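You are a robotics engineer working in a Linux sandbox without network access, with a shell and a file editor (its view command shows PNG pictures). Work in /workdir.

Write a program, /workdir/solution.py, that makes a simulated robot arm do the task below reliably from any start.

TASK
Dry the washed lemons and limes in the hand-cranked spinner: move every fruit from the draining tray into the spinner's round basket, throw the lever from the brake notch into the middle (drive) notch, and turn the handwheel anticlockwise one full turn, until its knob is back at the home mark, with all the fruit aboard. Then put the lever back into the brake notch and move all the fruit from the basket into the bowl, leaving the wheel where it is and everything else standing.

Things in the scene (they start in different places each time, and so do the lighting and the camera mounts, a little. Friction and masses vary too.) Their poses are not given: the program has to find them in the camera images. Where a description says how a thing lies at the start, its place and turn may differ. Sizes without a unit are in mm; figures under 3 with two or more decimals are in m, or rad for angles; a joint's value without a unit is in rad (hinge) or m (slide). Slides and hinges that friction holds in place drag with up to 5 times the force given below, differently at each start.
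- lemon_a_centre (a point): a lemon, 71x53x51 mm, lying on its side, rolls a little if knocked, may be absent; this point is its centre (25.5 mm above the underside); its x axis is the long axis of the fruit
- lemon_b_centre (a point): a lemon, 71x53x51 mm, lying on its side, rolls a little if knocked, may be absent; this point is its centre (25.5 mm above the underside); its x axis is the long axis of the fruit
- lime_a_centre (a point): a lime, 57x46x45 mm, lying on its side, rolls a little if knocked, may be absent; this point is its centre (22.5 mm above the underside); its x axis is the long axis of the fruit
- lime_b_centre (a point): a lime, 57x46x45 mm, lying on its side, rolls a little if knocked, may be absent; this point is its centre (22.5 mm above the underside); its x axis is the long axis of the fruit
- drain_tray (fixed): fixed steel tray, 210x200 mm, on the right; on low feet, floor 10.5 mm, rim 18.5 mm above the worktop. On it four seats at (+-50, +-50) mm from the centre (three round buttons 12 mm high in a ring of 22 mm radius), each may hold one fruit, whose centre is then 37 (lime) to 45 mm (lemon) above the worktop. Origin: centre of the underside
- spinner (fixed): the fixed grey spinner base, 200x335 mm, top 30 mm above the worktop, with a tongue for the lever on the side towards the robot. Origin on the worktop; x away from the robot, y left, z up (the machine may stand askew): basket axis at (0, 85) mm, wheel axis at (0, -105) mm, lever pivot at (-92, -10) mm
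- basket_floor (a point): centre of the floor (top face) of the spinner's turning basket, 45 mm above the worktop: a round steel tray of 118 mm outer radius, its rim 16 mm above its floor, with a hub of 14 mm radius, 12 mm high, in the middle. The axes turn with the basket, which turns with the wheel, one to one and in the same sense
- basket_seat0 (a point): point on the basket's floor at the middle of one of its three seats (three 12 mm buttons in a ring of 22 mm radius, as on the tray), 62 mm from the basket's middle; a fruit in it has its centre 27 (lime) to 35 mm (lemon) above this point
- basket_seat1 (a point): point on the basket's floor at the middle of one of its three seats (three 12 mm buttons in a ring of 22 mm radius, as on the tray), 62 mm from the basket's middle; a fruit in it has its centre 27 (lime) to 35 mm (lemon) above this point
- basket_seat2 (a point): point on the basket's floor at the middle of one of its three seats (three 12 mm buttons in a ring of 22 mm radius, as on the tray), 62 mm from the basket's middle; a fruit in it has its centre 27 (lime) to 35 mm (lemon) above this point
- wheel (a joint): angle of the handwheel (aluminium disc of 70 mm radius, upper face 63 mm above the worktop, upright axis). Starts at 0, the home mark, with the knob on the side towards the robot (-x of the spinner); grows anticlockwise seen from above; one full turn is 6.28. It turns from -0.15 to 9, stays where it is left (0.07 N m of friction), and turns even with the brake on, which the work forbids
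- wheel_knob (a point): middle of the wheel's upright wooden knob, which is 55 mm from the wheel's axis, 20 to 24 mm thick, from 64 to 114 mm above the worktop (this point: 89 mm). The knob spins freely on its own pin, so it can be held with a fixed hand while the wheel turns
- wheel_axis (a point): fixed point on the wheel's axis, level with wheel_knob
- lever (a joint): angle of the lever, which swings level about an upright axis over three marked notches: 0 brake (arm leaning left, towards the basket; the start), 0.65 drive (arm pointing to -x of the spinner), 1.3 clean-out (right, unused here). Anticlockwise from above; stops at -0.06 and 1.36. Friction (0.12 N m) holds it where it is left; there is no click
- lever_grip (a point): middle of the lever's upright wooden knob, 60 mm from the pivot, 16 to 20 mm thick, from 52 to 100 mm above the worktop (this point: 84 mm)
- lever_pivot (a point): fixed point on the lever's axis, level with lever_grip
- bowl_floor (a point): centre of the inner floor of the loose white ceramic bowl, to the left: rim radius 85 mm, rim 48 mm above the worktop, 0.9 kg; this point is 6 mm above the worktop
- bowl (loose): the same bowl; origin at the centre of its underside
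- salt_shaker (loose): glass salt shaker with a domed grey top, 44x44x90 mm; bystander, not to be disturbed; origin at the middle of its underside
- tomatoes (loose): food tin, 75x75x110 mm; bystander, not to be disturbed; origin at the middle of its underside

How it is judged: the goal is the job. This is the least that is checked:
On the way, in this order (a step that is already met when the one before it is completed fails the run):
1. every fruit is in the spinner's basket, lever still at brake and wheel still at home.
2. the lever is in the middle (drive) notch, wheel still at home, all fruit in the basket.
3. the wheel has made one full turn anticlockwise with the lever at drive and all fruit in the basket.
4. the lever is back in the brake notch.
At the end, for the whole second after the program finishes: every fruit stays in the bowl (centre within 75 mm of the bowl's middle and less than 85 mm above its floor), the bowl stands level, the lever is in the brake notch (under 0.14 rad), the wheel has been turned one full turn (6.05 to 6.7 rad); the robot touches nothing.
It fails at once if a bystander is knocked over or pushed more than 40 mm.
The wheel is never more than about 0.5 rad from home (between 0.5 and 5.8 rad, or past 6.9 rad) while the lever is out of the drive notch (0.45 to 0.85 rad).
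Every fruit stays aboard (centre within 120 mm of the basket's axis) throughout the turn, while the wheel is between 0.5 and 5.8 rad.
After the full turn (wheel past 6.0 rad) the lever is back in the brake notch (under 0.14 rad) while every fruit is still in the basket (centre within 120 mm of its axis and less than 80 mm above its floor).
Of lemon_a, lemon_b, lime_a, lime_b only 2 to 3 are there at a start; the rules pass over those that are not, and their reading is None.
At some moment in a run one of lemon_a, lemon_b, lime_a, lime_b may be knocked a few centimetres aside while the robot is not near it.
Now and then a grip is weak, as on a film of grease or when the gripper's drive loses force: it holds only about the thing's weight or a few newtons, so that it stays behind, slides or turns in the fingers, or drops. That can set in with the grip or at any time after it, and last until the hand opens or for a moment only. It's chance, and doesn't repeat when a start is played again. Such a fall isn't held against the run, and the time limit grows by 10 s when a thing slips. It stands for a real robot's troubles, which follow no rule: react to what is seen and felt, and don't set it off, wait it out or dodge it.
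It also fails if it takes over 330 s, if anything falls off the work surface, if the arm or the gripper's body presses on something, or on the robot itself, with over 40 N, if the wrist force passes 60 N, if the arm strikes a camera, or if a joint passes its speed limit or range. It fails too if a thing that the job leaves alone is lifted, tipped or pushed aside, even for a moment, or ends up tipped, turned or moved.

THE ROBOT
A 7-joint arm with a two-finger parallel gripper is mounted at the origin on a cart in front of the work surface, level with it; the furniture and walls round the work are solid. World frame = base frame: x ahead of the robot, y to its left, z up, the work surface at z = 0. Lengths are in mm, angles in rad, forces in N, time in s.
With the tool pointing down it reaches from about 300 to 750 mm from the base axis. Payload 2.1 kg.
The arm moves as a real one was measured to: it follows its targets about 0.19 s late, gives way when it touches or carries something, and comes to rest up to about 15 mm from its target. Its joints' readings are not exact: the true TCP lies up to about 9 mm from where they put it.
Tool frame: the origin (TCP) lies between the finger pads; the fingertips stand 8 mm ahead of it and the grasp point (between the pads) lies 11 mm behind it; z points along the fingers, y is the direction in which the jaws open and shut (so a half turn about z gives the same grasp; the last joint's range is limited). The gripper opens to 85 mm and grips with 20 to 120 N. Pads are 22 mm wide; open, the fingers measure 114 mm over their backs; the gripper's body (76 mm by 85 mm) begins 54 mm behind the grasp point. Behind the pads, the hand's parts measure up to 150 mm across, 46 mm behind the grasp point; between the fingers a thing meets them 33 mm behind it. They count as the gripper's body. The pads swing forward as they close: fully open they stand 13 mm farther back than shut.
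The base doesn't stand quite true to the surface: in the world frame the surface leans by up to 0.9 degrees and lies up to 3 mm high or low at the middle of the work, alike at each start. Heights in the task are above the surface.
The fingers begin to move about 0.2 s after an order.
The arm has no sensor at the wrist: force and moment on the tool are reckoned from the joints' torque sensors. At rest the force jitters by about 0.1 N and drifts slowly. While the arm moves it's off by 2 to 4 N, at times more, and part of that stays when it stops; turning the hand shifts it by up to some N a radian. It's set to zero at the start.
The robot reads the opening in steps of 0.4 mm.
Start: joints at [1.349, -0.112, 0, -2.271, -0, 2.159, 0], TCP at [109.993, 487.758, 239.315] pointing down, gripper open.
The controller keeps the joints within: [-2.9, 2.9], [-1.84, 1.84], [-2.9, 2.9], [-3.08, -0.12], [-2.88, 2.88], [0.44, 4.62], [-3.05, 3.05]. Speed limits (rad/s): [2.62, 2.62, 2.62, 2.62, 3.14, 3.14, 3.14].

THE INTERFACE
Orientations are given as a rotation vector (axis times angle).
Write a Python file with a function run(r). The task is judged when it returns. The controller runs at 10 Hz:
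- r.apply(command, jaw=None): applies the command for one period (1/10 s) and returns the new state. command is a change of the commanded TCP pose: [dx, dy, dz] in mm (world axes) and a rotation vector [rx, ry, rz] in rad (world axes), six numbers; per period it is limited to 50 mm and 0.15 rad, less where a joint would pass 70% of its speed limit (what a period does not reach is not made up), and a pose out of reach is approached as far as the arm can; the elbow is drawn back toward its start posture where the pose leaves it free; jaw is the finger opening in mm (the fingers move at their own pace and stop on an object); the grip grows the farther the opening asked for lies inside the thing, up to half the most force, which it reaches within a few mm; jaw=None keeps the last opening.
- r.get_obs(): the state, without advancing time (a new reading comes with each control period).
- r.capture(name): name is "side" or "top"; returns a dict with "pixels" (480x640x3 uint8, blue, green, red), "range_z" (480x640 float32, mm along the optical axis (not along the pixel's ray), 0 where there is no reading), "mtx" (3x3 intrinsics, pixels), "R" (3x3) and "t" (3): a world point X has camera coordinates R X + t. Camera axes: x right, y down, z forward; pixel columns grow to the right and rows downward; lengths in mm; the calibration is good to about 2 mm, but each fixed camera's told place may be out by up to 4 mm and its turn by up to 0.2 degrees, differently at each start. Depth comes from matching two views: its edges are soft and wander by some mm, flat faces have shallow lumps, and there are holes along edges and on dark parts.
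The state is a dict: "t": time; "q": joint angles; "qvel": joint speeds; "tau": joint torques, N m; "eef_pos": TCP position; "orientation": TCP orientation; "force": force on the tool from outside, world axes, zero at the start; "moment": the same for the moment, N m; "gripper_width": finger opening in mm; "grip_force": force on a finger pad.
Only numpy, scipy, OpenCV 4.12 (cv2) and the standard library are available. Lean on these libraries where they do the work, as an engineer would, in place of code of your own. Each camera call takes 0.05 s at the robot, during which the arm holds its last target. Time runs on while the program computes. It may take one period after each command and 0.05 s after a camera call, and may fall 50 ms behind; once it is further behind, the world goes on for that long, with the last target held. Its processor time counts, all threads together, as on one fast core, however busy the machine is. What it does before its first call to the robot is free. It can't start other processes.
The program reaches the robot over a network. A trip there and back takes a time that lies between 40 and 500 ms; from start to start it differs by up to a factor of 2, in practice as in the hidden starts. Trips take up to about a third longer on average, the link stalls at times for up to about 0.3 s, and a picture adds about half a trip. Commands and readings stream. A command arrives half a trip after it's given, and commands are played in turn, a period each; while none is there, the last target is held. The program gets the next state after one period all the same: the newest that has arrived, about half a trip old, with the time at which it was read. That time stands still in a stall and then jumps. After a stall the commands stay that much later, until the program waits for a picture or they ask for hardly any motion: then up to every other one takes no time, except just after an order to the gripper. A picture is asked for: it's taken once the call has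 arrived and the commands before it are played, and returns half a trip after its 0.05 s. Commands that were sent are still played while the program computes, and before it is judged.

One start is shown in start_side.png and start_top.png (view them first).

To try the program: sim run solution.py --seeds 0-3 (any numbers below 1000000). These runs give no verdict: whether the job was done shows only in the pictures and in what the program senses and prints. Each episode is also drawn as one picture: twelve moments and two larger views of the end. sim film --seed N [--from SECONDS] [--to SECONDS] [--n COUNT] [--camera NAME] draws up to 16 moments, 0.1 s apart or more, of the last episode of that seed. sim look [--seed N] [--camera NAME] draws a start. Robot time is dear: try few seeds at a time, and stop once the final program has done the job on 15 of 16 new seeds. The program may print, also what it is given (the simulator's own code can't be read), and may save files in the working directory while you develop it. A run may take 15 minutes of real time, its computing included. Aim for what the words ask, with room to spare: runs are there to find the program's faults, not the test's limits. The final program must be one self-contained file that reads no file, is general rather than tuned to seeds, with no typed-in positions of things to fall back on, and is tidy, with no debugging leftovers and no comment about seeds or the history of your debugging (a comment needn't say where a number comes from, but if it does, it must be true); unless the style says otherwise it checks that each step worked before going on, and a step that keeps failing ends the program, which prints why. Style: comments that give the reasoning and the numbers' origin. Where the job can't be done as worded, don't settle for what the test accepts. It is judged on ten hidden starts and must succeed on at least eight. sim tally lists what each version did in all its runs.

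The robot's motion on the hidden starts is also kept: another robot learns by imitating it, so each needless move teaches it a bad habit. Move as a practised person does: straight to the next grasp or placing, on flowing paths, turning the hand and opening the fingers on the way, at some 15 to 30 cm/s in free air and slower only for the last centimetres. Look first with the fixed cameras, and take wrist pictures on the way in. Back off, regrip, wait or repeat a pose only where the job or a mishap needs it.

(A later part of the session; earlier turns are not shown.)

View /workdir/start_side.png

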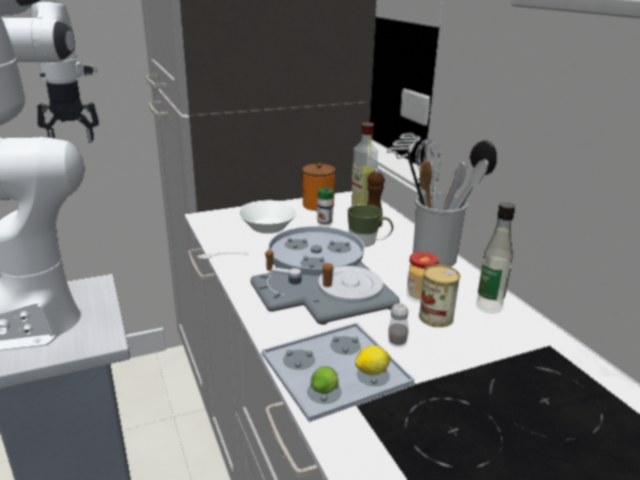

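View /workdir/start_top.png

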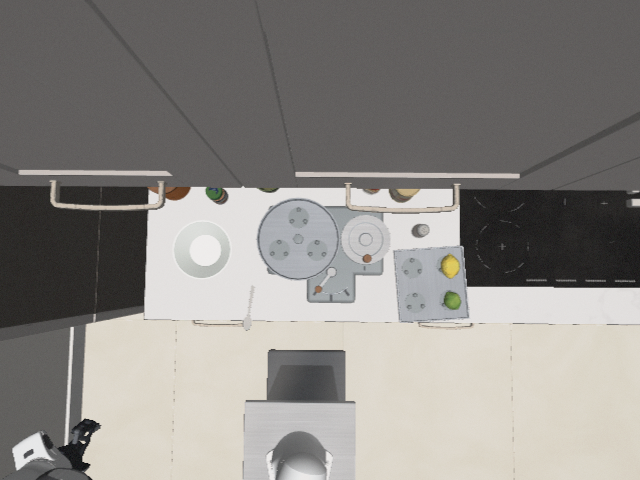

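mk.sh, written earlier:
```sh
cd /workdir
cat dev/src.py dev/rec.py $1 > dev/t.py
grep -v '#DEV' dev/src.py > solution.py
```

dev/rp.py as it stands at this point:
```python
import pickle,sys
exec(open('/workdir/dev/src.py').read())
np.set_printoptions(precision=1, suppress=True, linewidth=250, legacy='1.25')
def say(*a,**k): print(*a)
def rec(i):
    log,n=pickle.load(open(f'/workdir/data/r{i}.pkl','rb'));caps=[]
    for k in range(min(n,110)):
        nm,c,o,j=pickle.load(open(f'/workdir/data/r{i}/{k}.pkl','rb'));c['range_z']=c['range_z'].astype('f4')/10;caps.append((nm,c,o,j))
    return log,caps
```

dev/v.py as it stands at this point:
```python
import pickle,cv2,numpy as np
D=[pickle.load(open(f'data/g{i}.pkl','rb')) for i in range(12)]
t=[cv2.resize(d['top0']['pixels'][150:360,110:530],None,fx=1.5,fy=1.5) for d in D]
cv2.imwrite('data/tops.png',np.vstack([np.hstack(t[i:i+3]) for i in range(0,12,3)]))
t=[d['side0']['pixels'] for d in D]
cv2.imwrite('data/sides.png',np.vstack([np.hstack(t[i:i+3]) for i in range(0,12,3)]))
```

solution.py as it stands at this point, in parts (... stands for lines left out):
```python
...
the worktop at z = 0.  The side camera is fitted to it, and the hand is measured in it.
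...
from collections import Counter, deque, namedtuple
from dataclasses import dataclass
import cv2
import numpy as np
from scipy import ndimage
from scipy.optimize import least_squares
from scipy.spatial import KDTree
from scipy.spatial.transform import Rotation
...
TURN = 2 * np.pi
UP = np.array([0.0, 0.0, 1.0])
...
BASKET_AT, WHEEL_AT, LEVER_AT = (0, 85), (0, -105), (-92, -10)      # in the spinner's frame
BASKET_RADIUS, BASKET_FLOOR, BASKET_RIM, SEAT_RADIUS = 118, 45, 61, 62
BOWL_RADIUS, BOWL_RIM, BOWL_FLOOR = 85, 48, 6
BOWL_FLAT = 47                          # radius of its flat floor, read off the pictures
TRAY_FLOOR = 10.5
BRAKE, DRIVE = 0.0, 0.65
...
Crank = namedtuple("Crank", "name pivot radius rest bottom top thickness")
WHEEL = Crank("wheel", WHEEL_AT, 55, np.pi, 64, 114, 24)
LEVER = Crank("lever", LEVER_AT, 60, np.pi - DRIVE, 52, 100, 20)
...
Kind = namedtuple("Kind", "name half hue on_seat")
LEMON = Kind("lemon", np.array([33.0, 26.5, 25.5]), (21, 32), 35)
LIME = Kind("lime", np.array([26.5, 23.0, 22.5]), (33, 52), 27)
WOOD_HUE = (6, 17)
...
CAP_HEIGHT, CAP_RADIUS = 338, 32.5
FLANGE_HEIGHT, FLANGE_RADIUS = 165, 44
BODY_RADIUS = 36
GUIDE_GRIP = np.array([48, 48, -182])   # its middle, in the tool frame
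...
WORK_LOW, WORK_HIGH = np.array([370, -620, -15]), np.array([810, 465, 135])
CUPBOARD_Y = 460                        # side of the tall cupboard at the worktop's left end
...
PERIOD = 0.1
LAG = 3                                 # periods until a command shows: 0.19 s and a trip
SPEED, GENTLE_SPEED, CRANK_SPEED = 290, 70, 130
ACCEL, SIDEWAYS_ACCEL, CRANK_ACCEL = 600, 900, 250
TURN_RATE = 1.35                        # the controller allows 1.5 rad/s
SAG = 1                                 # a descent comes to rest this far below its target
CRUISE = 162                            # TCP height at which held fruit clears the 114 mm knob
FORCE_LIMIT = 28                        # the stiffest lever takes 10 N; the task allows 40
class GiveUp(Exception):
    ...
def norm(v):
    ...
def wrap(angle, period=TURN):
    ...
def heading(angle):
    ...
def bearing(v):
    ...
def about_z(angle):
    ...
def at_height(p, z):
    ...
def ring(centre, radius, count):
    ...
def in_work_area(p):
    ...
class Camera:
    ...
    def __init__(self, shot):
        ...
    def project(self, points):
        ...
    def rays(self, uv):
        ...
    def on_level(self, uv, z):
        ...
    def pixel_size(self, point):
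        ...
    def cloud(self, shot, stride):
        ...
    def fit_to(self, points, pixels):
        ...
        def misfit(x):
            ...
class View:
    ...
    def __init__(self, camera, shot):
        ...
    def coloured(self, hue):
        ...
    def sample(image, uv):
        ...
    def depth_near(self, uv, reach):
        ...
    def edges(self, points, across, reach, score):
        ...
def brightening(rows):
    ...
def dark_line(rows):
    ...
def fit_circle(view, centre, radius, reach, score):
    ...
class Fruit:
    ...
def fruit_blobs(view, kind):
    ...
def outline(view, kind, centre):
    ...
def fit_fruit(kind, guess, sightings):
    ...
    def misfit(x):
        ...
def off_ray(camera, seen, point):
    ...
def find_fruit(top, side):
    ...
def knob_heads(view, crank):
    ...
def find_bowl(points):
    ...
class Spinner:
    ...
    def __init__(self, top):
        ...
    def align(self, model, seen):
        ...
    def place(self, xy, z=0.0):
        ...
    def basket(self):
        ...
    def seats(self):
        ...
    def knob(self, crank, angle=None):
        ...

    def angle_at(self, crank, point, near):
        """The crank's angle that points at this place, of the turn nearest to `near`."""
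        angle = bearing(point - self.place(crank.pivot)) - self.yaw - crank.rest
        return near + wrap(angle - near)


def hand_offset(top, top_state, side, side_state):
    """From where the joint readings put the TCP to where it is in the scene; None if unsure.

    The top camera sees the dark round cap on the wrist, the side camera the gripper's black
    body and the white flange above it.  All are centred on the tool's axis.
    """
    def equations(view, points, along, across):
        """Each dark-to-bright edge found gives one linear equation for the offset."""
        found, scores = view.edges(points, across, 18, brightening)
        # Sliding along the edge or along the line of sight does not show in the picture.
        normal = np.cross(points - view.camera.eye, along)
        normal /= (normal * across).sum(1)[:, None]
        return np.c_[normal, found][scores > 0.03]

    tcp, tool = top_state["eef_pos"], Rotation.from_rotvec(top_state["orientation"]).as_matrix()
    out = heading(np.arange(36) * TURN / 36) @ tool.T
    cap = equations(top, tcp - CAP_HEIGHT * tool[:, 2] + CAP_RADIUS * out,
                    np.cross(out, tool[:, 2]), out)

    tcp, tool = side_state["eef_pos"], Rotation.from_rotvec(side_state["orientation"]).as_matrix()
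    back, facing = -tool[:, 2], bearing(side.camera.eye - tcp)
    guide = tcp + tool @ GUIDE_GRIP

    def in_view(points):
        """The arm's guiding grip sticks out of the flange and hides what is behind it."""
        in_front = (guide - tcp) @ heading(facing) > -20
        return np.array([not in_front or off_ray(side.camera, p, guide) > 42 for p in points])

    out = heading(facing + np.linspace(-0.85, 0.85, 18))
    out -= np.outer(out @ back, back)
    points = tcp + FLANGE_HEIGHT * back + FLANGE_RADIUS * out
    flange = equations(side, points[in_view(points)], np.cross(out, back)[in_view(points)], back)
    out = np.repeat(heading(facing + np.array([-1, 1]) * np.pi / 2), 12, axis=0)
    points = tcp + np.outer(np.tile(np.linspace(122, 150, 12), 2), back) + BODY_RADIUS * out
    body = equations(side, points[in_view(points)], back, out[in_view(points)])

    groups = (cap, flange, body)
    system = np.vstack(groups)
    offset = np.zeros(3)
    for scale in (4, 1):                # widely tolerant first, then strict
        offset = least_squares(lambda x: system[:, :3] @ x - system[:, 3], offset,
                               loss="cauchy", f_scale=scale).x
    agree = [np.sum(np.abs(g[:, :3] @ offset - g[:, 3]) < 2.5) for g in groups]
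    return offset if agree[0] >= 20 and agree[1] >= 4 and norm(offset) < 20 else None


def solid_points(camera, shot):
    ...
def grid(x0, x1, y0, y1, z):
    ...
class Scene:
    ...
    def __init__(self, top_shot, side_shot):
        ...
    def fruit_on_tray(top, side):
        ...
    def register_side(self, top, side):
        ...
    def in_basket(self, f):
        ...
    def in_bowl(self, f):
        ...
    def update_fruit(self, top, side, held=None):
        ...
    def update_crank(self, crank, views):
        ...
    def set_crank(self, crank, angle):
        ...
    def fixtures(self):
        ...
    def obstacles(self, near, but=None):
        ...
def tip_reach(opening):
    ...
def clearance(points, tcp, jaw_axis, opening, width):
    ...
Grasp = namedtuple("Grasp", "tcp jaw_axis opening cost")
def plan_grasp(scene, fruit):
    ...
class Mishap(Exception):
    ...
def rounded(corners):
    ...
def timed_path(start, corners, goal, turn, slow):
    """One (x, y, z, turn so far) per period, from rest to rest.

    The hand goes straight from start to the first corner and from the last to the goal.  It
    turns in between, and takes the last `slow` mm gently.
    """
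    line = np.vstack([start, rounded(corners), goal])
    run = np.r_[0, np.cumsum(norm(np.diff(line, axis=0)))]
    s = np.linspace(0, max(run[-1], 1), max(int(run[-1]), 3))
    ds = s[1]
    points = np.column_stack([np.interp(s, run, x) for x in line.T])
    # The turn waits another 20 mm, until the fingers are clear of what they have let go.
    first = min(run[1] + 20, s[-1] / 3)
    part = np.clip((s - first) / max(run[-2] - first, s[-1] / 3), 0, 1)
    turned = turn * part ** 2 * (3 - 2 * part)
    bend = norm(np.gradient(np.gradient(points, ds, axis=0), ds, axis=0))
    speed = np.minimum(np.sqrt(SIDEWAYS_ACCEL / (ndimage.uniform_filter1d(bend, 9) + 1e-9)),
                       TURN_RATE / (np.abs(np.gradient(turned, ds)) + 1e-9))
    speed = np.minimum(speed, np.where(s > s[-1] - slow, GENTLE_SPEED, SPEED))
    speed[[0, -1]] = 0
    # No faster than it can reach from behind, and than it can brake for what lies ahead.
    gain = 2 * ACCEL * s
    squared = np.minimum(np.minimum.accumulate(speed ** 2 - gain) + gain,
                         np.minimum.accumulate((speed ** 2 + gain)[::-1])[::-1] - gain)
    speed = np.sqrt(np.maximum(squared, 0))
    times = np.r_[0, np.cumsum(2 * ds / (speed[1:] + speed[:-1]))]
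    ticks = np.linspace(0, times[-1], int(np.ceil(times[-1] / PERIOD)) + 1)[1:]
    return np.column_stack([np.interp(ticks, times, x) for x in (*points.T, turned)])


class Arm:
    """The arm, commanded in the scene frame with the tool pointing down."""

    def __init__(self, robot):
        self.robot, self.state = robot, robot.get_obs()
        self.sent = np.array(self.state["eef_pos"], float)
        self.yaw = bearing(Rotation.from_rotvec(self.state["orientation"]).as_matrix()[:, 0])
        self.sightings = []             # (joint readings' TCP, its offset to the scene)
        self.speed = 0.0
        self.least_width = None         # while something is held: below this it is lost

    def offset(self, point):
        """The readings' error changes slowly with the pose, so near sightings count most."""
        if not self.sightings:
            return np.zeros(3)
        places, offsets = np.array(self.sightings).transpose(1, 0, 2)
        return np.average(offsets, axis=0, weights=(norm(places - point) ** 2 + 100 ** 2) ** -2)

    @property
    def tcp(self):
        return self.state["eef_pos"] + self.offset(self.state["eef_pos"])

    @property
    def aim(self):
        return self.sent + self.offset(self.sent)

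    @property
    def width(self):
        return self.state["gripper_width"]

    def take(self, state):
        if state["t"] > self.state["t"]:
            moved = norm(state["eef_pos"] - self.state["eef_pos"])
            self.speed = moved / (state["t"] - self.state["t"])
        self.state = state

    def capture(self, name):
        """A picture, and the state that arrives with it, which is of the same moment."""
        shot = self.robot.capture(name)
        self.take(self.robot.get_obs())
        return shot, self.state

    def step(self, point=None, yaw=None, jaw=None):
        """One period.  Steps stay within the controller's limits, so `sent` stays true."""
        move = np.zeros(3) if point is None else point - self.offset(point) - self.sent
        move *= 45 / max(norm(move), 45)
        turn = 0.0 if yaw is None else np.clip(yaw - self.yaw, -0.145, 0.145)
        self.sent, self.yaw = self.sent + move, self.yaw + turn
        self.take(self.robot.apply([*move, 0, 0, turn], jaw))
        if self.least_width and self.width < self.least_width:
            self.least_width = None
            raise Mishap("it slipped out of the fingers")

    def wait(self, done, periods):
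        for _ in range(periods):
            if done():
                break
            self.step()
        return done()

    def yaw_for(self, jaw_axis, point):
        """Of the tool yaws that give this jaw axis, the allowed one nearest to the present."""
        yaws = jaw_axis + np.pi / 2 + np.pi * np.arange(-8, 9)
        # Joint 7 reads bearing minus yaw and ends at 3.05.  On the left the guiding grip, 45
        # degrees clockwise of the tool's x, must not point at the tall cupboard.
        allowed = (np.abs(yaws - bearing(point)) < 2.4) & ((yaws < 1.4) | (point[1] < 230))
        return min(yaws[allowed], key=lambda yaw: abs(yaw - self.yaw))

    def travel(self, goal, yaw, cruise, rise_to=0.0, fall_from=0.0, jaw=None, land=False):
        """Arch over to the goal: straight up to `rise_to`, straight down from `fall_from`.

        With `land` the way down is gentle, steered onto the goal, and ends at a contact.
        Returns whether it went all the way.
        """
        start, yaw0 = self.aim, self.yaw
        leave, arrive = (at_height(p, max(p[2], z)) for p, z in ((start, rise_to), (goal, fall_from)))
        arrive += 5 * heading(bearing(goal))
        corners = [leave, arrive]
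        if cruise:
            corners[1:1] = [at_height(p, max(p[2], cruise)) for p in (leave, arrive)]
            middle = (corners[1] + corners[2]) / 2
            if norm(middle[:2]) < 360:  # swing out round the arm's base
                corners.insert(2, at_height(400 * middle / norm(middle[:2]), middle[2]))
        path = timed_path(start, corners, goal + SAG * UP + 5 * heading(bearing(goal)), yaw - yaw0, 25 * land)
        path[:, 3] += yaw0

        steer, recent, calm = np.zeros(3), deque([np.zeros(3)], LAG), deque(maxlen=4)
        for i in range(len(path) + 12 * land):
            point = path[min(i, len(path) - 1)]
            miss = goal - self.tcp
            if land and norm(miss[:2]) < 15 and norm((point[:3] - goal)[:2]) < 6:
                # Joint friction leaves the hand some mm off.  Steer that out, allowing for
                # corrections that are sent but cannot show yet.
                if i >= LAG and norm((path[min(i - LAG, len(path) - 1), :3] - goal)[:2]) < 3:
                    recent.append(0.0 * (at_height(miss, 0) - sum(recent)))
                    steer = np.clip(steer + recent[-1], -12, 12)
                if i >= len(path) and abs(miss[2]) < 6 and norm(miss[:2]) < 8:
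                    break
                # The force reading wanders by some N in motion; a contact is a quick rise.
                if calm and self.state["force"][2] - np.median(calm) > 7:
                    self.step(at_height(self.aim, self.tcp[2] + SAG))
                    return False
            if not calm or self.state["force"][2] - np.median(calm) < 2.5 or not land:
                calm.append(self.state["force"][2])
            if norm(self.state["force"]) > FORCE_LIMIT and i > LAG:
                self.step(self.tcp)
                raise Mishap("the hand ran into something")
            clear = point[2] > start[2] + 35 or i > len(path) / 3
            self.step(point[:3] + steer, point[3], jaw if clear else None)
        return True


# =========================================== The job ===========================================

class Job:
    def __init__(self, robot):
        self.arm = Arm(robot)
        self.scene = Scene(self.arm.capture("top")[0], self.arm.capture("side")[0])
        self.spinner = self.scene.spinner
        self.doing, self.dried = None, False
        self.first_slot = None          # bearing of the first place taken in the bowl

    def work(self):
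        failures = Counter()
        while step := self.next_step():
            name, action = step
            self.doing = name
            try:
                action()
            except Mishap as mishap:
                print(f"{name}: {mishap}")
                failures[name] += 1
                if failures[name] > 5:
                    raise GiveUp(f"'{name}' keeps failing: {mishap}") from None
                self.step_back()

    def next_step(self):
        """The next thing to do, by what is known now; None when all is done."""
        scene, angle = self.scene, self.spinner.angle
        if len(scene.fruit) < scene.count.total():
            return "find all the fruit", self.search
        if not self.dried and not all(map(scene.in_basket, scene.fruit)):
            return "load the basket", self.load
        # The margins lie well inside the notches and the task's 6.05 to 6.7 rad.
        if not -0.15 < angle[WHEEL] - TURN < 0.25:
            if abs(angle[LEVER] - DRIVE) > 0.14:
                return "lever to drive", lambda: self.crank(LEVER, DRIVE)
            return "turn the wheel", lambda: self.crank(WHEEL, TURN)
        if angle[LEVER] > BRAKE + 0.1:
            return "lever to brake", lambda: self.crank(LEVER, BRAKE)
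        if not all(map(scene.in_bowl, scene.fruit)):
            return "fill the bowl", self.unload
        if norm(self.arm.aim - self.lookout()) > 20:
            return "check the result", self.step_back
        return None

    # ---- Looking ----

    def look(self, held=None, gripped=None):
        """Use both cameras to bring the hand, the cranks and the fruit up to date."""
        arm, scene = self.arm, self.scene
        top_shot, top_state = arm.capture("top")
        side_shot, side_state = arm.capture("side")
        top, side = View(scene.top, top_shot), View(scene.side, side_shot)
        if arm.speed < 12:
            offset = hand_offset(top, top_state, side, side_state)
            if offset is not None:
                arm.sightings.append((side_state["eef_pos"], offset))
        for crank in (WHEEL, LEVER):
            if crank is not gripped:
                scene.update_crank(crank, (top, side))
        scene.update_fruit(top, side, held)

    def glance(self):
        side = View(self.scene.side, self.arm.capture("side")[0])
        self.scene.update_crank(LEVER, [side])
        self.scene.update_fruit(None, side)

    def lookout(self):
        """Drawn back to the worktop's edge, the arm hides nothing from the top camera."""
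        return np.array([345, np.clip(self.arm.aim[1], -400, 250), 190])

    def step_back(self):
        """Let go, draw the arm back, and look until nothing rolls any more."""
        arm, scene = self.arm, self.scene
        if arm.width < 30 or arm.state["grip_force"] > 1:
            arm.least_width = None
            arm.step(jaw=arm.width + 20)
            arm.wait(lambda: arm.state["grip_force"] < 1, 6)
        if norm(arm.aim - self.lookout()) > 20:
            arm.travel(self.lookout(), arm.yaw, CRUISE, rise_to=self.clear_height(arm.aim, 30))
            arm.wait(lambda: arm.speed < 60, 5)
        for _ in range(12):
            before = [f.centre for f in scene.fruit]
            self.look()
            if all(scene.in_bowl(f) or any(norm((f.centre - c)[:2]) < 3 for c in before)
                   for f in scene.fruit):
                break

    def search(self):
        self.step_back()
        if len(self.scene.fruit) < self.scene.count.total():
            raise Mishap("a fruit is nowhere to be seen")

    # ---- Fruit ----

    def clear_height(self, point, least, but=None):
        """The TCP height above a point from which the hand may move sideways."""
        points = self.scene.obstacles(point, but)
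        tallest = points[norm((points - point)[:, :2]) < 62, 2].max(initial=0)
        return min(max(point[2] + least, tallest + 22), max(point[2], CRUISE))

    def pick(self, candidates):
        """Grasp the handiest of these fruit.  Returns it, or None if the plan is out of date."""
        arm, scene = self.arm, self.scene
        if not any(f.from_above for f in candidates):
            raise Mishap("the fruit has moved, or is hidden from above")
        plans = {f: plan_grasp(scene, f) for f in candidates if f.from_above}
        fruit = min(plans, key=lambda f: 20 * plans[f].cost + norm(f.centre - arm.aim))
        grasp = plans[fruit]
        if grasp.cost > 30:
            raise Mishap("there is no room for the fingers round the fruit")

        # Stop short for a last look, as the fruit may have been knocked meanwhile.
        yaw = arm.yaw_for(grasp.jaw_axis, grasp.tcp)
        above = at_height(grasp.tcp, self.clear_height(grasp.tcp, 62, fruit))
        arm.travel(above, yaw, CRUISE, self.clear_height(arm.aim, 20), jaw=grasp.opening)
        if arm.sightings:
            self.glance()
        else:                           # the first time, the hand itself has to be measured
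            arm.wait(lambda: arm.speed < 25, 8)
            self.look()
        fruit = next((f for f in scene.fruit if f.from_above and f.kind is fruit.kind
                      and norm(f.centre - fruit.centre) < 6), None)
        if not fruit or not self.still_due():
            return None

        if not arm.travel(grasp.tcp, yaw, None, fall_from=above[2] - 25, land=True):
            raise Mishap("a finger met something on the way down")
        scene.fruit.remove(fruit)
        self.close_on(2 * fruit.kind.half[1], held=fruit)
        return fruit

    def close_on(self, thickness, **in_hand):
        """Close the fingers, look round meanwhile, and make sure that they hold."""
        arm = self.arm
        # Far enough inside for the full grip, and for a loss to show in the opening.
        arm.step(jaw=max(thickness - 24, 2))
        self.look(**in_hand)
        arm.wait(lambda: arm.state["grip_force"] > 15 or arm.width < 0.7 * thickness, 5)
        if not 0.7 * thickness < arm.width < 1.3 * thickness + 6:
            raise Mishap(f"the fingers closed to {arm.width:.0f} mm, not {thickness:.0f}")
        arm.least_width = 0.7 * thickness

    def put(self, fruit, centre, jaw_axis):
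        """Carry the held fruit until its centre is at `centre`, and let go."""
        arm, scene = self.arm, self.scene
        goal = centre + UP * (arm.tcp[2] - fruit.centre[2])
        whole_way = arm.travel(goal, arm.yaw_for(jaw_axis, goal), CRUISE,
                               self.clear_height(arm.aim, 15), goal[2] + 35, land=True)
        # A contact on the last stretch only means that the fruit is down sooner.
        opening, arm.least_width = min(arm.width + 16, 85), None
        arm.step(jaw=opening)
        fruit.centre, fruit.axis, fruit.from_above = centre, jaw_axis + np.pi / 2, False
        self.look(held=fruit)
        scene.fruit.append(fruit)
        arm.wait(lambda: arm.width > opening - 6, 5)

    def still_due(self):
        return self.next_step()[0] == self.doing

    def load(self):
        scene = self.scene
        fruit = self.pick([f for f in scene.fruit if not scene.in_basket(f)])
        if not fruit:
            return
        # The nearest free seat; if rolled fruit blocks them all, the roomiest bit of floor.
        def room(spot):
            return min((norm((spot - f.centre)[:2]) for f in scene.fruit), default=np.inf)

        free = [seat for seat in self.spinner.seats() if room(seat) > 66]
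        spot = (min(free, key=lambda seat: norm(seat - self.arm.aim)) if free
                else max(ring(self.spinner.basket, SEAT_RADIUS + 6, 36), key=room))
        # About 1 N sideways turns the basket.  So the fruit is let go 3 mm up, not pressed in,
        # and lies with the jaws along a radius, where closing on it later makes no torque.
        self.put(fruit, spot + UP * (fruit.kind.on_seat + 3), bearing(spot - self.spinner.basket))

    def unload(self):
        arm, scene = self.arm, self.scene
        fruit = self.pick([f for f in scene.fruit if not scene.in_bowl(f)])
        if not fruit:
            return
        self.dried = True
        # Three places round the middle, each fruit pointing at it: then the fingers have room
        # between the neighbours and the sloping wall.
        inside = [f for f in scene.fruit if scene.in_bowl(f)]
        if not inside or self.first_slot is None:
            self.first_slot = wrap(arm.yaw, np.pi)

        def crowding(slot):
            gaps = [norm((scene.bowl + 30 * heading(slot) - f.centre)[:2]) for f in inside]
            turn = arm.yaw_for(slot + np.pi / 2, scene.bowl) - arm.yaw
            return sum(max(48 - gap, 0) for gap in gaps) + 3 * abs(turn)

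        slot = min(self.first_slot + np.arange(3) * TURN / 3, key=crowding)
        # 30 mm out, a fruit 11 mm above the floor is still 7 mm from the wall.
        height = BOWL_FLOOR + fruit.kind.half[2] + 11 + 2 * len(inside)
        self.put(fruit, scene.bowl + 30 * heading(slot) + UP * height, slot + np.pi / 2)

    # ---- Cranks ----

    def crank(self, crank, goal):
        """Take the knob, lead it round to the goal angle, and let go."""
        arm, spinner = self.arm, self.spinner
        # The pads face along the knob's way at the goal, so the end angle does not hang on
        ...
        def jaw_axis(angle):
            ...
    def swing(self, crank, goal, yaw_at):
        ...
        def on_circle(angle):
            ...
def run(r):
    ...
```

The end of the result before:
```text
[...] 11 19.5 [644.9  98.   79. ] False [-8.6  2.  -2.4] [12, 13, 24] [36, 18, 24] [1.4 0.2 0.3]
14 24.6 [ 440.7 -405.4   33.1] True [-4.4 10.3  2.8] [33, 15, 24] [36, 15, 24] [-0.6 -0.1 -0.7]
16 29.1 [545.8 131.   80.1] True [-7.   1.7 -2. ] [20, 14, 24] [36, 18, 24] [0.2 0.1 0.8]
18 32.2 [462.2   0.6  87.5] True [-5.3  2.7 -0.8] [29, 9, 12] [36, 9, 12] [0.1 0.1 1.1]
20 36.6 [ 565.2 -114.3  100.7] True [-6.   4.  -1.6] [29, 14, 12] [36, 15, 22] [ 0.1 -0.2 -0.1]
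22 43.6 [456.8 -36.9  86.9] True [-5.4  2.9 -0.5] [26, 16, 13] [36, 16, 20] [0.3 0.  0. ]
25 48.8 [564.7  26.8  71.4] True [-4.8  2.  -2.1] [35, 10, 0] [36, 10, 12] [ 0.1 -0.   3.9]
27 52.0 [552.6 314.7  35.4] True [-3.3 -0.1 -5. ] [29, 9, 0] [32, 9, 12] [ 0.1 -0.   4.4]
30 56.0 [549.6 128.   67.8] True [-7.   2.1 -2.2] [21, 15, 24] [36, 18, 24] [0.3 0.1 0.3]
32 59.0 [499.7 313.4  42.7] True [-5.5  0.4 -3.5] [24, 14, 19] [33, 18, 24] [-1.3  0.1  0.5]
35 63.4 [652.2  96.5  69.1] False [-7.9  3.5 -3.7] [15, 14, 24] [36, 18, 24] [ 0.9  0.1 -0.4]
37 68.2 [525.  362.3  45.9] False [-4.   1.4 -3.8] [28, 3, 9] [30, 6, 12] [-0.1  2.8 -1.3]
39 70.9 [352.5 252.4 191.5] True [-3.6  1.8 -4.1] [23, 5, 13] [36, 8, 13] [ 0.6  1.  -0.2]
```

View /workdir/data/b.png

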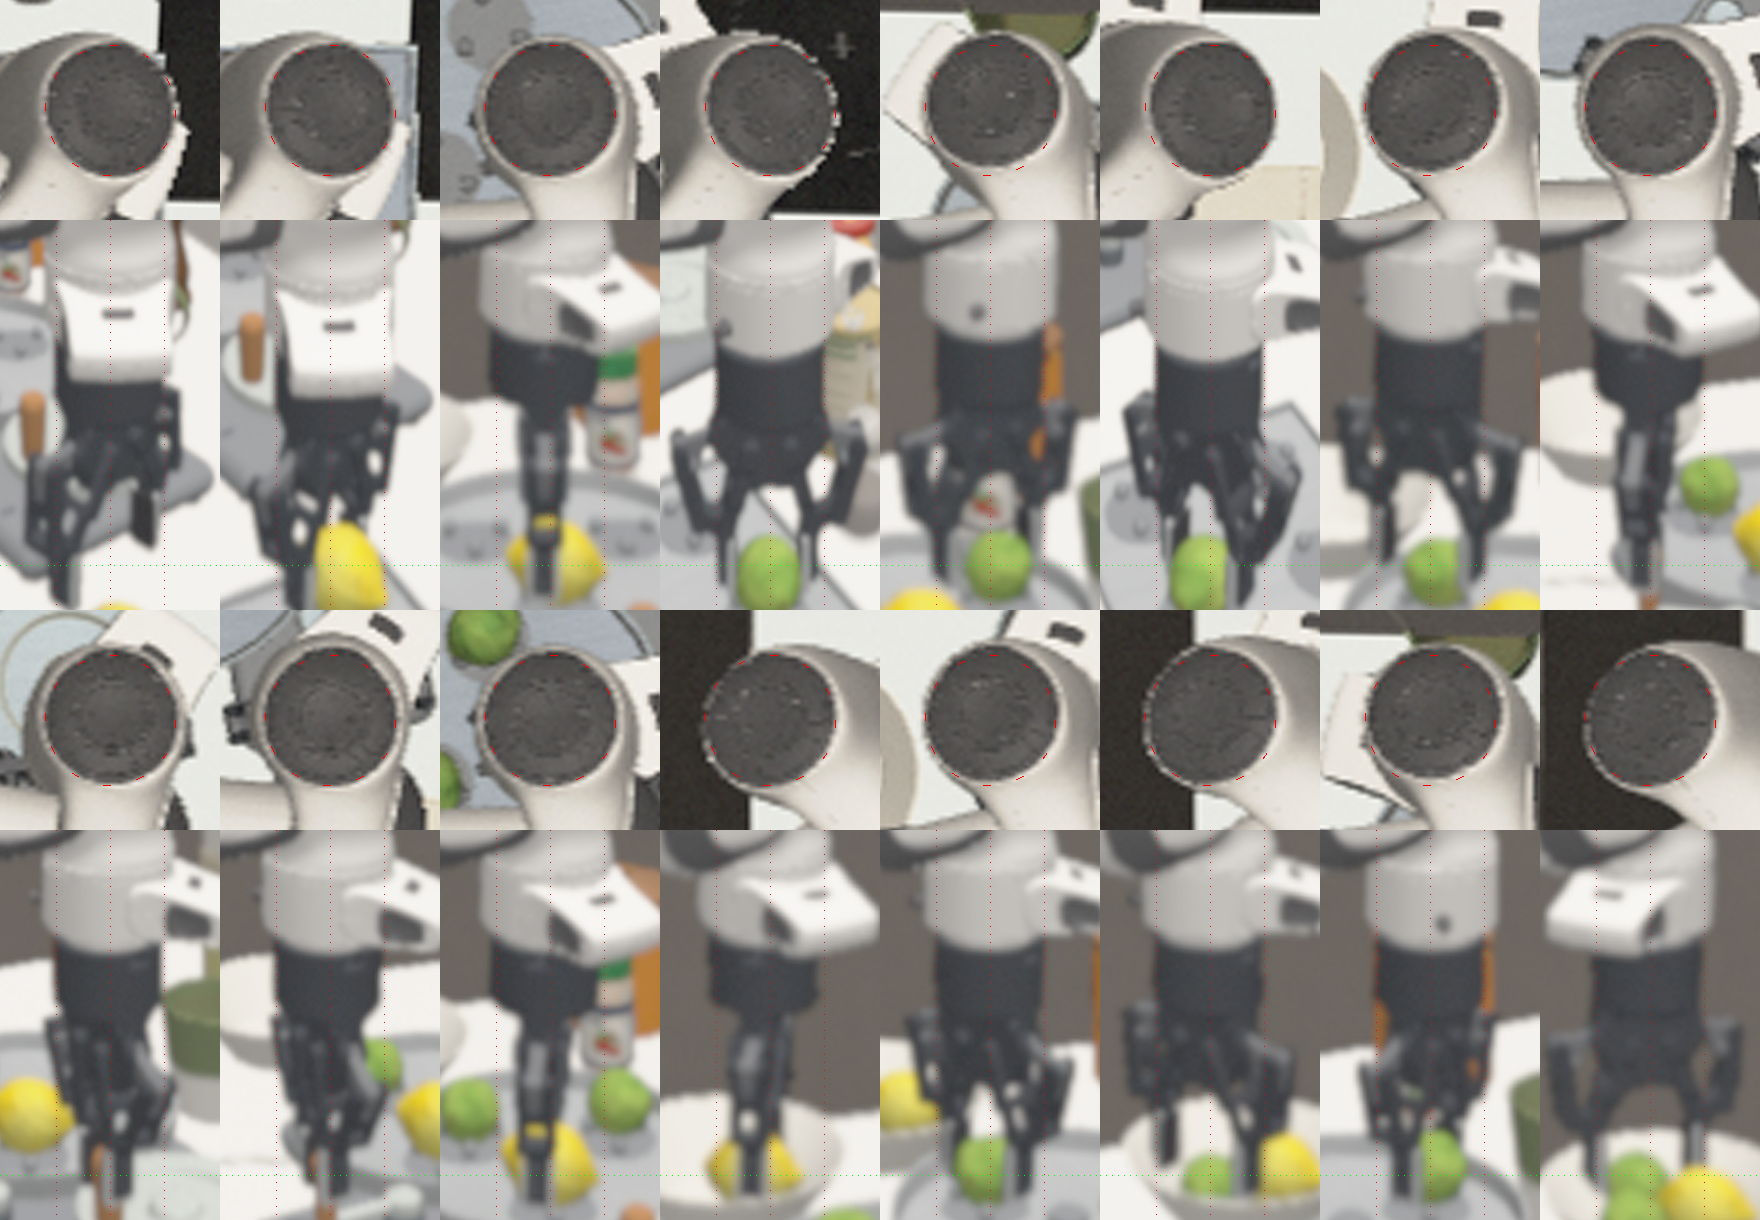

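```bash
cd /workdir; python3 - <<'E'
s=open('dev/src.py').read()
def rep(a,b,n=1):
    global s
    assert s.count(a)>=1,a
    s=s.replace(a,b)
# hand offset: prior on z
rep("def hand_offset(top, top_state, side, side_state):","def hand_offset(top, top_state, side, side_state, expected):")
rep("""    system = np.vstack(groups)
    offset = np.zeros(3)
""","""    # Without the flange the height is hardly seen, and stays as expected.
    system = np.vstack([*groups, np.r_[UP, expected[2]] * (3 if len(flange) < 6 else 0.2)])
    offset = expected
""")
rep("< 2.5) for g in groups]","< 3.5) for g in groups]")
rep("agree[0] >= 20 and agree[1] >= 4 and norm","agree[0] >= 20 and norm")
rep("hand_offset(top, top_state, side, side_state)\n            say","hand_offset(top, top_state, side, side_state, arm.tcp - side_state[\"eef_pos\"])\n            say")
rep("if arm.speed < 12:","if arm.speed < 30:")
# yaw
a=s.index("    def yaw_for"); b=s.index("    def travel")
s=s[:a]+'''    def yaw_for(self, jaw_axis, point):
        """Of the tool yaws that give this jaw axis, the handiest one that is allowed."""
        yaws = jaw_axis + np.pi / 2 + np.pi * np.arange(-8, 9)
        # Joint 7 reads bearing minus yaw, and ends at 3.05.  The guiding grip, 60 mm wide and
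        # 95 mm long, points 45 degrees clockwise of the tool's x and must miss the cupboard.
        guide = yaws - np.pi / 4
        leftmost = point[1] + 95 * np.sin(guide) + 30 * np.abs(np.cos(guide))
        allowed = (np.abs(yaws - bearing(point)) < 2.6) & (leftmost < CUPBOARD_Y - 15)
        # Leaning to the middle of the range saves a half turn later on.
        return min(yaws[allowed], key=lambda yaw: abs(yaw - self.yaw) + 0.5 * abs(yaw))

'''+s[b:]
a=s.index("        start, yaw0 = self.aim, self.yaw"); b=s.index("# =========================================== The job")
s=s[:a]+'''        start, yaw0 = self.aim, self.yaw
        self.goal = goal #DEV
        end = goal + FALLS_SHORT * heading(bearing(goal))
        leave = at_height(start, max(start[2], rise_to))
        arrive = at_height(end, max(end[2], fall_from))
        corners = [leave, arrive]
        if cruise:
            corners[1:1] = [at_height(p, max(p[2], cruise)) for p in (leave, arrive)]
            middle = (corners[1] + corners[2]) / 2
            if norm(middle[:2]) < 330:  # swing out round the arm's base
                corners.insert(2, at_height(400 * middle / norm(middle[:2]), middle[2]))
        path = timed_path(start, corners, end, yaw - yaw0, 25 * land)
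        say('   travel', round(self.state['t'], 2), land, start, goal, 'yaw %.2f by %.2f' % (yaw, yaw - yaw0), len(path), 'off', self.offset(goal)) #DEV

        calm = deque([self.state["force"][2]], 4)

        def touches():
            """The force reading wanders by some N in motion; a contact is a quick rise."""
            rise = self.state["force"][2] - np.median(calm)
            near = land and norm((goal - self.tcp)[:2]) < 20 and self.tcp[2] < goal[2] + 50
            if rise < 2.5 or not near:
                calm.append(self.state["force"][2])
            if near and rise > CONTACT:
                self.step(at_height(self.aim, self.tcp[2]))
                return True
            return False

        for i, (*point, turned) in enumerate(path):
            if i > LAG and norm(self.state["force"]) > FORCE_LIMIT:
                self.step(self.tcp)
                raise Mishap("the hand ran into something")
            if touches():
                return False
            clear = point[2] > start[2] + 35 or i > len(path) / 3
            self.step(np.array(point), yaw0 + turned, jaw if clear else None)

        # The fingers start 0.2 s after their order, so they may be told when the hand is near.
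        for i in range(18 * land):
            miss = goal - self.tcp
            if touches():
                return False
            if abs(miss[2]) < 6 and norm(miss[:2]) < 6:
                break
            # Should friction stop the arm farther off, aim past the goal by as much.
            self.step(self.aim + np.clip(miss, -8, 8) if i in (5, 11) else None)
        return True


'''+s[b:]
rep("With `land` the way down is gentle, steered onto the goal, and ends at a contact.","With `land` the way down is gentle, ends at a contact, and is waited for.")
a=s.index("SAG = 1"); b=s.index("CRUISE = ")
s=s[:a]+"FALLS_SHORT = 4                         # joint friction ends a descent this much nearer the base\nCONTACT = 7                             # above the 2 to 4 N that the force is off in motion\n"+s[b:]
a=s.index("        inside = [f for f in scene.fruit if scene.in_bowl(f)]"); b=s.index("    # ---- Cranks")
s=s[:a]+'''        inside = [f for f in scene.fruit if scene.in_bowl(f)]
        if not inside or self.first_slot is None:
            self.first_slot = wrap(arm.yaw, np.pi)
        # 30 mm out, a fruit 11 mm above the floor is still 7 mm from the wall.
        height = BOWL_FLOOR + fruit.kind.half[2] + 11 + 2 * len(inside)
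        points = scene.obstacles(scene.bowl)

        def cost(option):
            centre, jaw_axis = option
            overlap = sum(max(48 - norm((centre - f.centre)[:2]), 0) for f in inside)
            tcp = centre + UP * (arm.tcp[2] - fruit.centre[2])
            gap = clearance(points, tcp, jaw_axis, arm.width + 16, arm.width)
            return overlap + max(5 - gap, 0) + 4 * abs(arm.yaw_for(jaw_axis, centre) - arm.yaw)

        self.put(fruit, *min(((scene.bowl + 30 * heading(slot) + UP * height, slot + skew + np.pi / 2)
                              for slot in self.first_slot + np.arange(3) * TURN / 3
                              for skew in (0, 0.3, -0.3, 0.6, -0.6)), key=cost))

'''+s[b:]
open('dev/src.py','w').write(s)
E
cat > dev/touch.py <<'E'

def _run(r):
    job=Job(r);arm=job.arm;sc=job.scene;sp=sc.spinner
    f=np.array([x.centre for x in sc.fruit]);
    spots=[('table',at_height(sp.place((-150,-135)),0)),('hub',sp.place(BASKET_AT,57)),('bowl',at_height(sc.bowl,6))]
    tray=np.array([490.,-365,10.5]);
    d=[(norm(a-b),(a+b)/2) for a in f for b in f]
    if max(x[0] for x in d)>130: spots.insert(0,('tray',at_height(max(d,key=lambda x:x[0])[1],10.5)))
    for name,p in spots:
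        arm.travel(p+UP*22,0.5,CRUISE,130,100,jaw=0,land=True)
        for k in range(5):arm.step()
        job.look()
        f0=arm.state['force'][2];rows=[]
        for k in range(40):
            arm.step(arm.aim-UP*1.2);rows.append((round(arm.tcp[2]-8-p[2],1),round(arm.state['force'][2]-f0,1)))
            if arm.state['force'][2]-f0>9:break
        for k in range(3):arm.step()
        say(name,rows[-9:],'reading tip',arm.state['eef_pos'][2]-8-p[2],'scene tip',arm.tcp[2]-8-p[2])
        job.look()
    arm.travel(arm.aim+UP*100,arm.yaw,None)
E
sh dev/mk.sh dev/touch.py; sim run dev/t.py --seeds 2-3; cat data/r2.txt data/r3.txt | grep -v -e travel -e miss
```

```text
seed 2: ran (31.11 s, 0.16 s of it while the program computed)
  peaks (forces smoothed over 0.04 s; joint_speed as a share of its limit): {'wrist_N': 14.56, 'joint_speed': 0.28}
  printed:
    record 3 end 29.3
seed 3: ran (30.87 s, 0.12 s of it while the program computed)
  peaks (forces smoothed over 0.04 s; joint_speed as a share of its limit): {'wrist_N': 14.28, 'joint_speed': 0.28}
  printed:
    record 2 end 29.1
seed 2 drawn, picture: /workdir/pics/film_19_2.png
seed 3 drawn, picture: /workdir/pics/film_19_3.png
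2 run
   hand [ 486.6 -373.1   29.5] True [-3.8 -2.3  3. ] [33, 17, 24] [34, 18, 24] [ 0.1 -0.1  0.5]
tray [(10.9, 1.8), (10.2, 1.3), (9.1, 1.0), (8.6, 0.2), (8.2, 6.5), (8.3, 6.8), (8.2, 7.5), (8.2, 8.3), (8.2, 9.0)] reading tip 5.135409565983117 scene tip 8.16181326287932
   hand [ 487.3 -373.2   23.6] True [-3.6 -2.2  3. ] [35, 17, 24] [36, 18, 24] [-0.  -0.2  0.7]
   hand [ 443.1 -167.3   20. ] True [-5.2 -3.3  0.7] [28, 16, 14] [36, 17, 24] [0.5 0.1 0.8]
table [(5.8, -0.2), (5.2, 7.6), (5.2, 5.9), (5.2, 6.2), (5.2, 6.8), (5.2, 7.0), (5.1, 7.7), (5.1, 8.5), (5.1, 9.0)] reading tip 4.18658250147023 scene tip 5.049950432161669
   hand [ 442.3 -167.5   12.2] True [-4.9 -3.4  1.7] [31, 17, 12] [36, 18, 24] [ 0.9 -0.   4.3]
   hand [587.2  54.2  77. ] True [-4.1 -2.9 -4.9] [25, 15, 23] [36, 18, 23] [0.8 0.1 1.3]
hub [(4.4, 1.0), (2.9, 1.2), (1.7, -0.6), (1.2, 2.3), (1.2, 4.2), (1.2, 5.8), (1.1, 7.4), (1.1, 8.4), (1.1, 9.4)] reading tip 5.711179683922353 scene tip 1.038456583066207
   hand [587.6  53.1  70.7] True [-3.2 -2.2 -5.3] [28, 16, 23] [36, 18, 23] [ 1.1 -0.  -0.1]
   hand [518.8 322.6  32.4] True [-2.1 -2.  -8.7] [29, 16, 10] [30, 18, 20] [0.  0.1 1.9]
bowl [(-1.8, 5.0), (-1.9, 5.9), (-1.9, 6.2), (-1.9, 6.8), (-1.9, 7.4), (-1.9, 7.9), (-1.9, 8.4), (-1.9, 8.6), (-2.0, 9.5)] reading tip 6.587517674631275 scene tip -2.0073273567319543
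   hand [518.9 321.2  20.6] True [-2.  -2.  -8.1] [32, 17, 11] [32, 18, 20] [-0.2  0.2  1.9]
   hand [ 500.  -374.1   29.5] True [-1.6  0.7  2.5] [33, 18, 19] [35, 18, 24] [ 0.1 -0.   0.2]
tray [(8.7, -0.7), (7.8, 2.9), (7.8, 5.2), (7.8, 6.1), (7.7, 6.5), (7.7, 7.1), (7.7, 7.7), (7.7, 8.4), (7.7, 9.3)] reading tip 5.1817610471956 scene tip 7.651766679639785
   hand [ 500.6 -374.2   23.7] True [-1.7  0.1  3.1] [30, 18, 22] [33, 18, 24] [ 0.1 -0.1 -0.4]
   hand [ 442.8 -105.2   20.2] True [-1.6  0.7  1.5] [23, 18, 24] [36, 18, 24] [ 1.1 -0.1 -1.2]
table [(5.8, 5.3), (5.8, 4.6), (5.8, 5.8), (5.8, 5.7), (5.8, 6.0), (5.8, 6.6), (5.7, 7.3), (5.7, 8.1), (5.7, 9.3)] reading tip 4.109056673996326 scene tip 5.682077547740924
   hand [ 442.2 -105.4   12.1] True [-1.6  0.9  2.2] [24, 18, 24] [36, 18, 24] [ 1.3 -0.2 -1.1]
   hand [626.3  84.   76.4] True [-0.8  1.3 -3.2] [25, 15, 24] [36, 18, 24] [ 0.5  0.1 -0.2]
hub [(3.2, 3.0), (3.2, 3.6), (3.2, 4.4), (3.1, 5.1), (3.1, 6.0), (3.1, 6.8), (3.1, 7.6), (3.1, 8.6), (3.0, 9.1)] reading tip 6.036089072501937 scene tip 2.9579319336587133
   hand [626.7  83.1  71. ] True [-0.2  1.7 -3.2] [26, 16, 24] [36, 18, 24] [ 0.5 -0.2  0. ]
   hand [465.1 301.4  29.9] True [ 0.2  2.6 -4.1] [27, 17, 24] [32, 17, 24] [0.5 0.3 0.7]
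bowl [(5.2, 2.3), (3.9, 1.6), (2.9, 1.1), (2.3, 4.7), (2.2, 6.6), (2.2, 6.7), (2.2, 7.6), (2.2, 8.3), (2.1, 9.2)] reading tip 6.16485833154541 scene tip 2.098166894493037
   hand [465.3 300.3  20.2] True [-0.2  2.3 -3.7] [30, 16, 24] [35, 18, 24] [0.3 0.  0.6]
```

```bash
cd /workdir; cat > dev/t5.py <<'E'
from rp import *
def tri(c1,p1,c2,p2):
    A=np.zeros((3,3));b=np.zeros(3)
    for c,p in((c1,p1),(c2,p2)):
        d=(p-c.eye)/norm(p-c.eye);M=np.eye(3)-np.outer(d,d);A+=M;b+=M@c.eye
    return np.linalg.solve(A,b)
res={k:[] for k in('wheel','lever','lemon','lime')};sh=[]
for i in range(12):
    d=pickle.load(open(f'data/g{i}.pkl','rb'))
    ct,cs=Camera(d['top0']),Camera(d['side0'])
    T,S=View(ct,d['top0']),View(cs,d['side0']);sp=Spinner(T)
    pts=[]
    for c in (WHEEL,LEVER):
        k=sp.knob(c)-UP*c.thickness/2
        a=[x for x in knob_heads(T,c) if off_ray(ct,x,k)<20][0];b=[x for x in knob_heads(S,c) if off_ray(cs,x,k)<20][0]
        pts.append((c.name,k[2],ct.project(a),cs.project(b)))
    for f in Scene.fruit_on_tray(T,S):
        a,b=(fit_fruit(f.kind,f.centre,[(v,f.centre)])[0] for v in(T,S));pts.append((f.kind.name,10.5+f.kind.on_seat,ct.project(a),cs.project(b)))
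    e=[c.eye[2] for c in(ct,cs)]
    ct.eye=-ct.R.T@d['top0']['t'];cs.eye=-cs.R.T@d['side0']['t'];sh.append([ct.eye[2]-e[0],cs.eye[2]-e[1]])
    row=[]
    for n,z,u,v in pts:
        P=tri(ct,ct.on_level(u,0),cs,cs.on_level(v,0));row.append((n,P[2]-z))
    m=row[0][1]/2+row[1][1]/2
    for n,x in row: res[n].append(x-m)
    print(i,round(m,1),[(n,round(x-m,1)) for n,x in row],np.array(sh[-1]))
for k,v in res.items():print(k,np.mean(v).round(2),np.std(v).round(2))
print(np.mean(sh,0))
E
python3 dev/t5.py
cat > dev/t6.py <<'E'
from rp import *
# flange edge shape seen from the side: residual along the arc, and the cap's outline per direction
A=[];C=[]
for i in range(4):
  log,caps=rec(i);sc=Scene(caps[0][1],caps[1][1])
  for k in range(2,len(caps)-3):
    if caps[k][0]!='top':continue
    tp,o=caps[k][1:3];sd,o2=caps[k+1][1:3]
    T,S=View(sc.top,tp),View(sc.side,sd)
    off=hand_offset(T,o,S,o2,np.zeros(3))
    if off is None or hand_offset.dev[1][1]<12 or hand_offset.dev[1][2]<20 or norm(o['eef_pos']-o2['eef_pos'])>2:continue
    R=Rotation.from_rotvec(o2['orientation']).as_matrix();p=o2['eef_pos']+off;back=-R[:,2]
    out=heading(bearing(sc.side.eye-p)+np.linspace(-1.2,1.2,13));out-=np.outer(out@back,back)
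    f,s=S.edges(p+165*back+44*out,back,8,brightening)
    v=p+165*back-sc.side.eye
    print(i,k,o['eef_pos'],off,'tan %.2f'%(-v[2]/norm(v[:2])),f)
    R=Rotation.from_rotvec(o['orientation']).as_matrix();p=o['eef_pos']+off
    az=bearing(R[:,0])+o['q'][6]
    out=heading(az+np.arange(12)*TURN/12);f,s=T.edges(p-338*R[:,2]+32.5*out,out,8,brightening)
    C.append((p,f))
for p,f in sorted(C,key=lambda x:x[0][1]):print(p.round(),f)
E
python3 dev/t6.py
```

```text
0 -0.9 [('wheel', 0.6), ('lever', -0.6), ('lemon', -3.1), ('lemon', -2.5), ('lime', -3.3)] [ 4.2 -3.4]
1 -3.2 [('wheel', 0.3), ('lever', -0.3), ('lemon', -2.6), ('lime', -3.3), ('lime', -1.1)] [7.9 0.9]
2 4.3 [('wheel', 0.9), ('lever', -0.9), ('lemon', -3.2), ('lime', -2.2), ('lime', -1.8)] [-2.5  0.2]
3 0.1 [('wheel', 0.4), ('lever', -0.4), ('lemon', -0.7), ('lime', 1.2)] [ 0.1 -5.4]
4 -3.3 [('wheel', 0.7), ('lever', -0.7), ('lemon', -3.0), ('lime', -2.3)] [-3.7 -4.9]
5 1.9 [('wheel', 0.2), ('lever', -0.2), ('lemon', -3.0), ('lime', -0.3)] [2.6 1.4]
6 6.0 [('wheel', 0.6), ('lever', -0.6), ('lemon', -4.9), ('lime', -2.6)] [-0.2  4.8]
7 2.5 [('wheel', 0.8), ('lever', -0.8), ('lemon', -1.3), ('lemon', -2.7), ('lime', 0.0)] [1.8 3. ]
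8 1.5 [('wheel', 0.3), ('lever', -0.3), ('lemon', -0.6), ('lime', 0.9), ('lime', 0.1)] [2.1 1.1]
9 -0.8 [('wheel', 0.3), ('lever', -0.3), ('lemon', -1.0), ('lemon', -1.6), ('lime', 0.7)] [-1.7 -4.2]
10 3.6 [('wheel', 0.6), ('lever', -0.6), ('lemon', -5.8), ('lemon', -3.1)] [2.8 5. ]
11 6.0 [('wheel', 0.8), ('lever', -0.8), ('lemon', -4.7), ('lemon', -4.2), ('lime', -1.2)] [-1.2  3.5]
wheel 0.56 0.22
lever -0.56 0.22
lemon -2.83 1.45
lime -1.09 1.48
[1.  0.2]
0 2 [ 559.7 -310.7   92.3] [-0.7  2.  -0.5] tan 0.45 [ 5. -7.  2.  1.  0. -1. -1. -1.  0.  2.  3.  2.  8.]
1 16 [545.8 131.   80.1] [-7.   1.7 -2. ] tan 0.34 [ 5.  5.  3.  0.  0. -1. -1. -1. -1.  1.  3.  4.  3.]
1 20 [ 565.2 -114.3  100.7] [-6.   4.  -1.6] tan 0.39 [ 5.  4.  4.  0. -1. -1. -1. -1.  0.  1.  2. -8. -8.]
1 30 [549.6 128.   67.8] [-7.   2.1 -2.1] tan 0.35 [ 5.  5.  4.  0. -1. -1. -1. -1. -1.  1.  4.  3.  1.]
1 32 [499.7 313.4  42.7] [-5.6  0.3 -3.5] tan 0.33 [ 5.  5.  2.  0.  0. -1.  0. -1.  0.  2.  5.  4.  2.]
1 35 [652.2  96.5  69.1] [-7.9  3.5 -3.7] tan 0.35 [ 6.  3.  4.  1.  0. -1. -1. -1. -1.  0.  3.  3.  3.]
2 2 [ 486.5 -372.8   29.9] [-3.8 -2.4  2.8] tan 0.58 [-6. -3.  0.  1.  0. -1. -1. -1.  1.  2.  1. -6.  7.]
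2 4 [ 487.3 -373.2   23.6] [-3.6 -2.2  3. ] tan 0.59 [-2.  1.  0.  1.  0. -3. -1. -1.  0.  2.  1. -6. -8.]
2 10 [587.2  54.3  77. ] [-4.1 -2.9 -4.9] tan 0.35 [ 5.  5.  4.  1.  0. -1.  0.  0.  0.  3.  3.  3.  0.]
2 12 [587.6  53.1  70.7] [-3.2 -2.2 -5.3] tan 0.36 [ 5.  5.  3.  0.  0. -1.  0.  0.  0.  3.  4.  6.  4.]
3 4 [ 500.6 -374.2   23.7] [-1.7  0.1  3.1] tan 0.59 [-7. -5.  0.  0.  0.  0.  0. -1.  0.  1.  0. -1. -5.]
3 6 [ 442.8 -105.2   20.2] [-1.6  0.7  1.5] tan 0.47 [-7. -2.  2.  1.  0. -1. -2. -1.  0.  2.  2. -7.  6.]
3 8 [ 442.2 -105.4   12.1] [-1.6  0.9  2.1] tan 0.47 [-6. -1.  1.  0. -1. -2. -2. -2. -1.  1.  1.  6.  8.]
3 10 [626.2  84.1  76.5] [-0.8  1.3 -3.2] tan 0.34 [ 6.  5.  4.  1.  0. -1. -1. -1. -1.  2.  3.  5. -7.]
3 12 [626.7  83.1  71. ] [-0.2  1.7 -3.1] tan 0.34 [ 5.  5.  4.  0.  0. -1. -1. -1.  0.  2.  3. -2. -5.]
3 14 [465.1 301.5  29.9] [ 0.2  2.6 -4.1] tan 0.34 [ 5.  5.  2.  1.  0.  0.  0. -1.  0.  2.  3.  2.  0.]
3 16 [465.3 300.3  20.2] [-0.2  2.2 -3.6] tan 0.34 [ 5.  5.  3.  0.  0. -1. -1. -1.  0.  2.  4.  2.  0.]
[ 484. -375.   27.] [-1.  3.  2.  1. -1. -2. -2. -1.  1.  1.  0. -2.]
[ 483. -375.   33.] [ 0.  2.  2.  1. -1. -2. -2. -1.  1.  1.  0. -2.]
[ 499. -374.   27.] [ 0.  2.  3.  2.  0. -1. -2. -1.  0.  0. -4. -3.]
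[ 559. -309.   92.] [-1.  2.  1.  0. -1. -2. -2.  0.  1.  1. -2. -2.]
[ 559. -110.   99.] [ 4.  2.  1.  0. -1. -2. -1. -1.  0.  1.  1.  2.]
[ 441. -105.   22.] [4. 3. 1. 1. 0. 0. 0. 1. 1. 5. 7. 3.]
[ 441. -105.   14.] [ 4.  3.  1.  1.  0. -1.  0.  1.  1.  5.  6.  2.]
[584.  51.  65.] [ 4.  2.  0.  0. -1. -1. -2. -1.  1.  2.  3.  4.]
[583.  51.  72.] [ 5.  3.  1.  0. -1. -3. -2. -2.  0.  1.  3.  4.]
[626.  85.  68.] [ 3.  1.  1. -1. -1. -2. -3. -2.  1.  2.  3.  6.]
[625.  85.  73.] [ 4.  2.  0. -1. -2. -3. -3. -2.  0.  3.  4.  5.]
[644. 100.  65.] [ 2.  1.  0.  0.  3. -5. -3. -3.  0.  3.  5.  5.]
[543. 130.  66.] [ 4.  2.  1.  0. -1. -2. -3. -1.  0.  2.  4.  5.]
[539. 133.  78.] [ 4.  2.  0.  0. -2.  7. -3. -2.  0.  2.  4.  5.]
[465. 302.  17.] [ 1. -2. -2. -1.  1. -1. -1. -1.  0.  2.  3.  4.]
[465. 304.  26.] [ 1. -3.  6. -2.  1.  0. -1. -1.  0.  2.  3.  4.]
[494. 314.  39.] [ 0. -2. -3. -2. -1. -2. -3. -2.  0.  2.  3.  4.]
```

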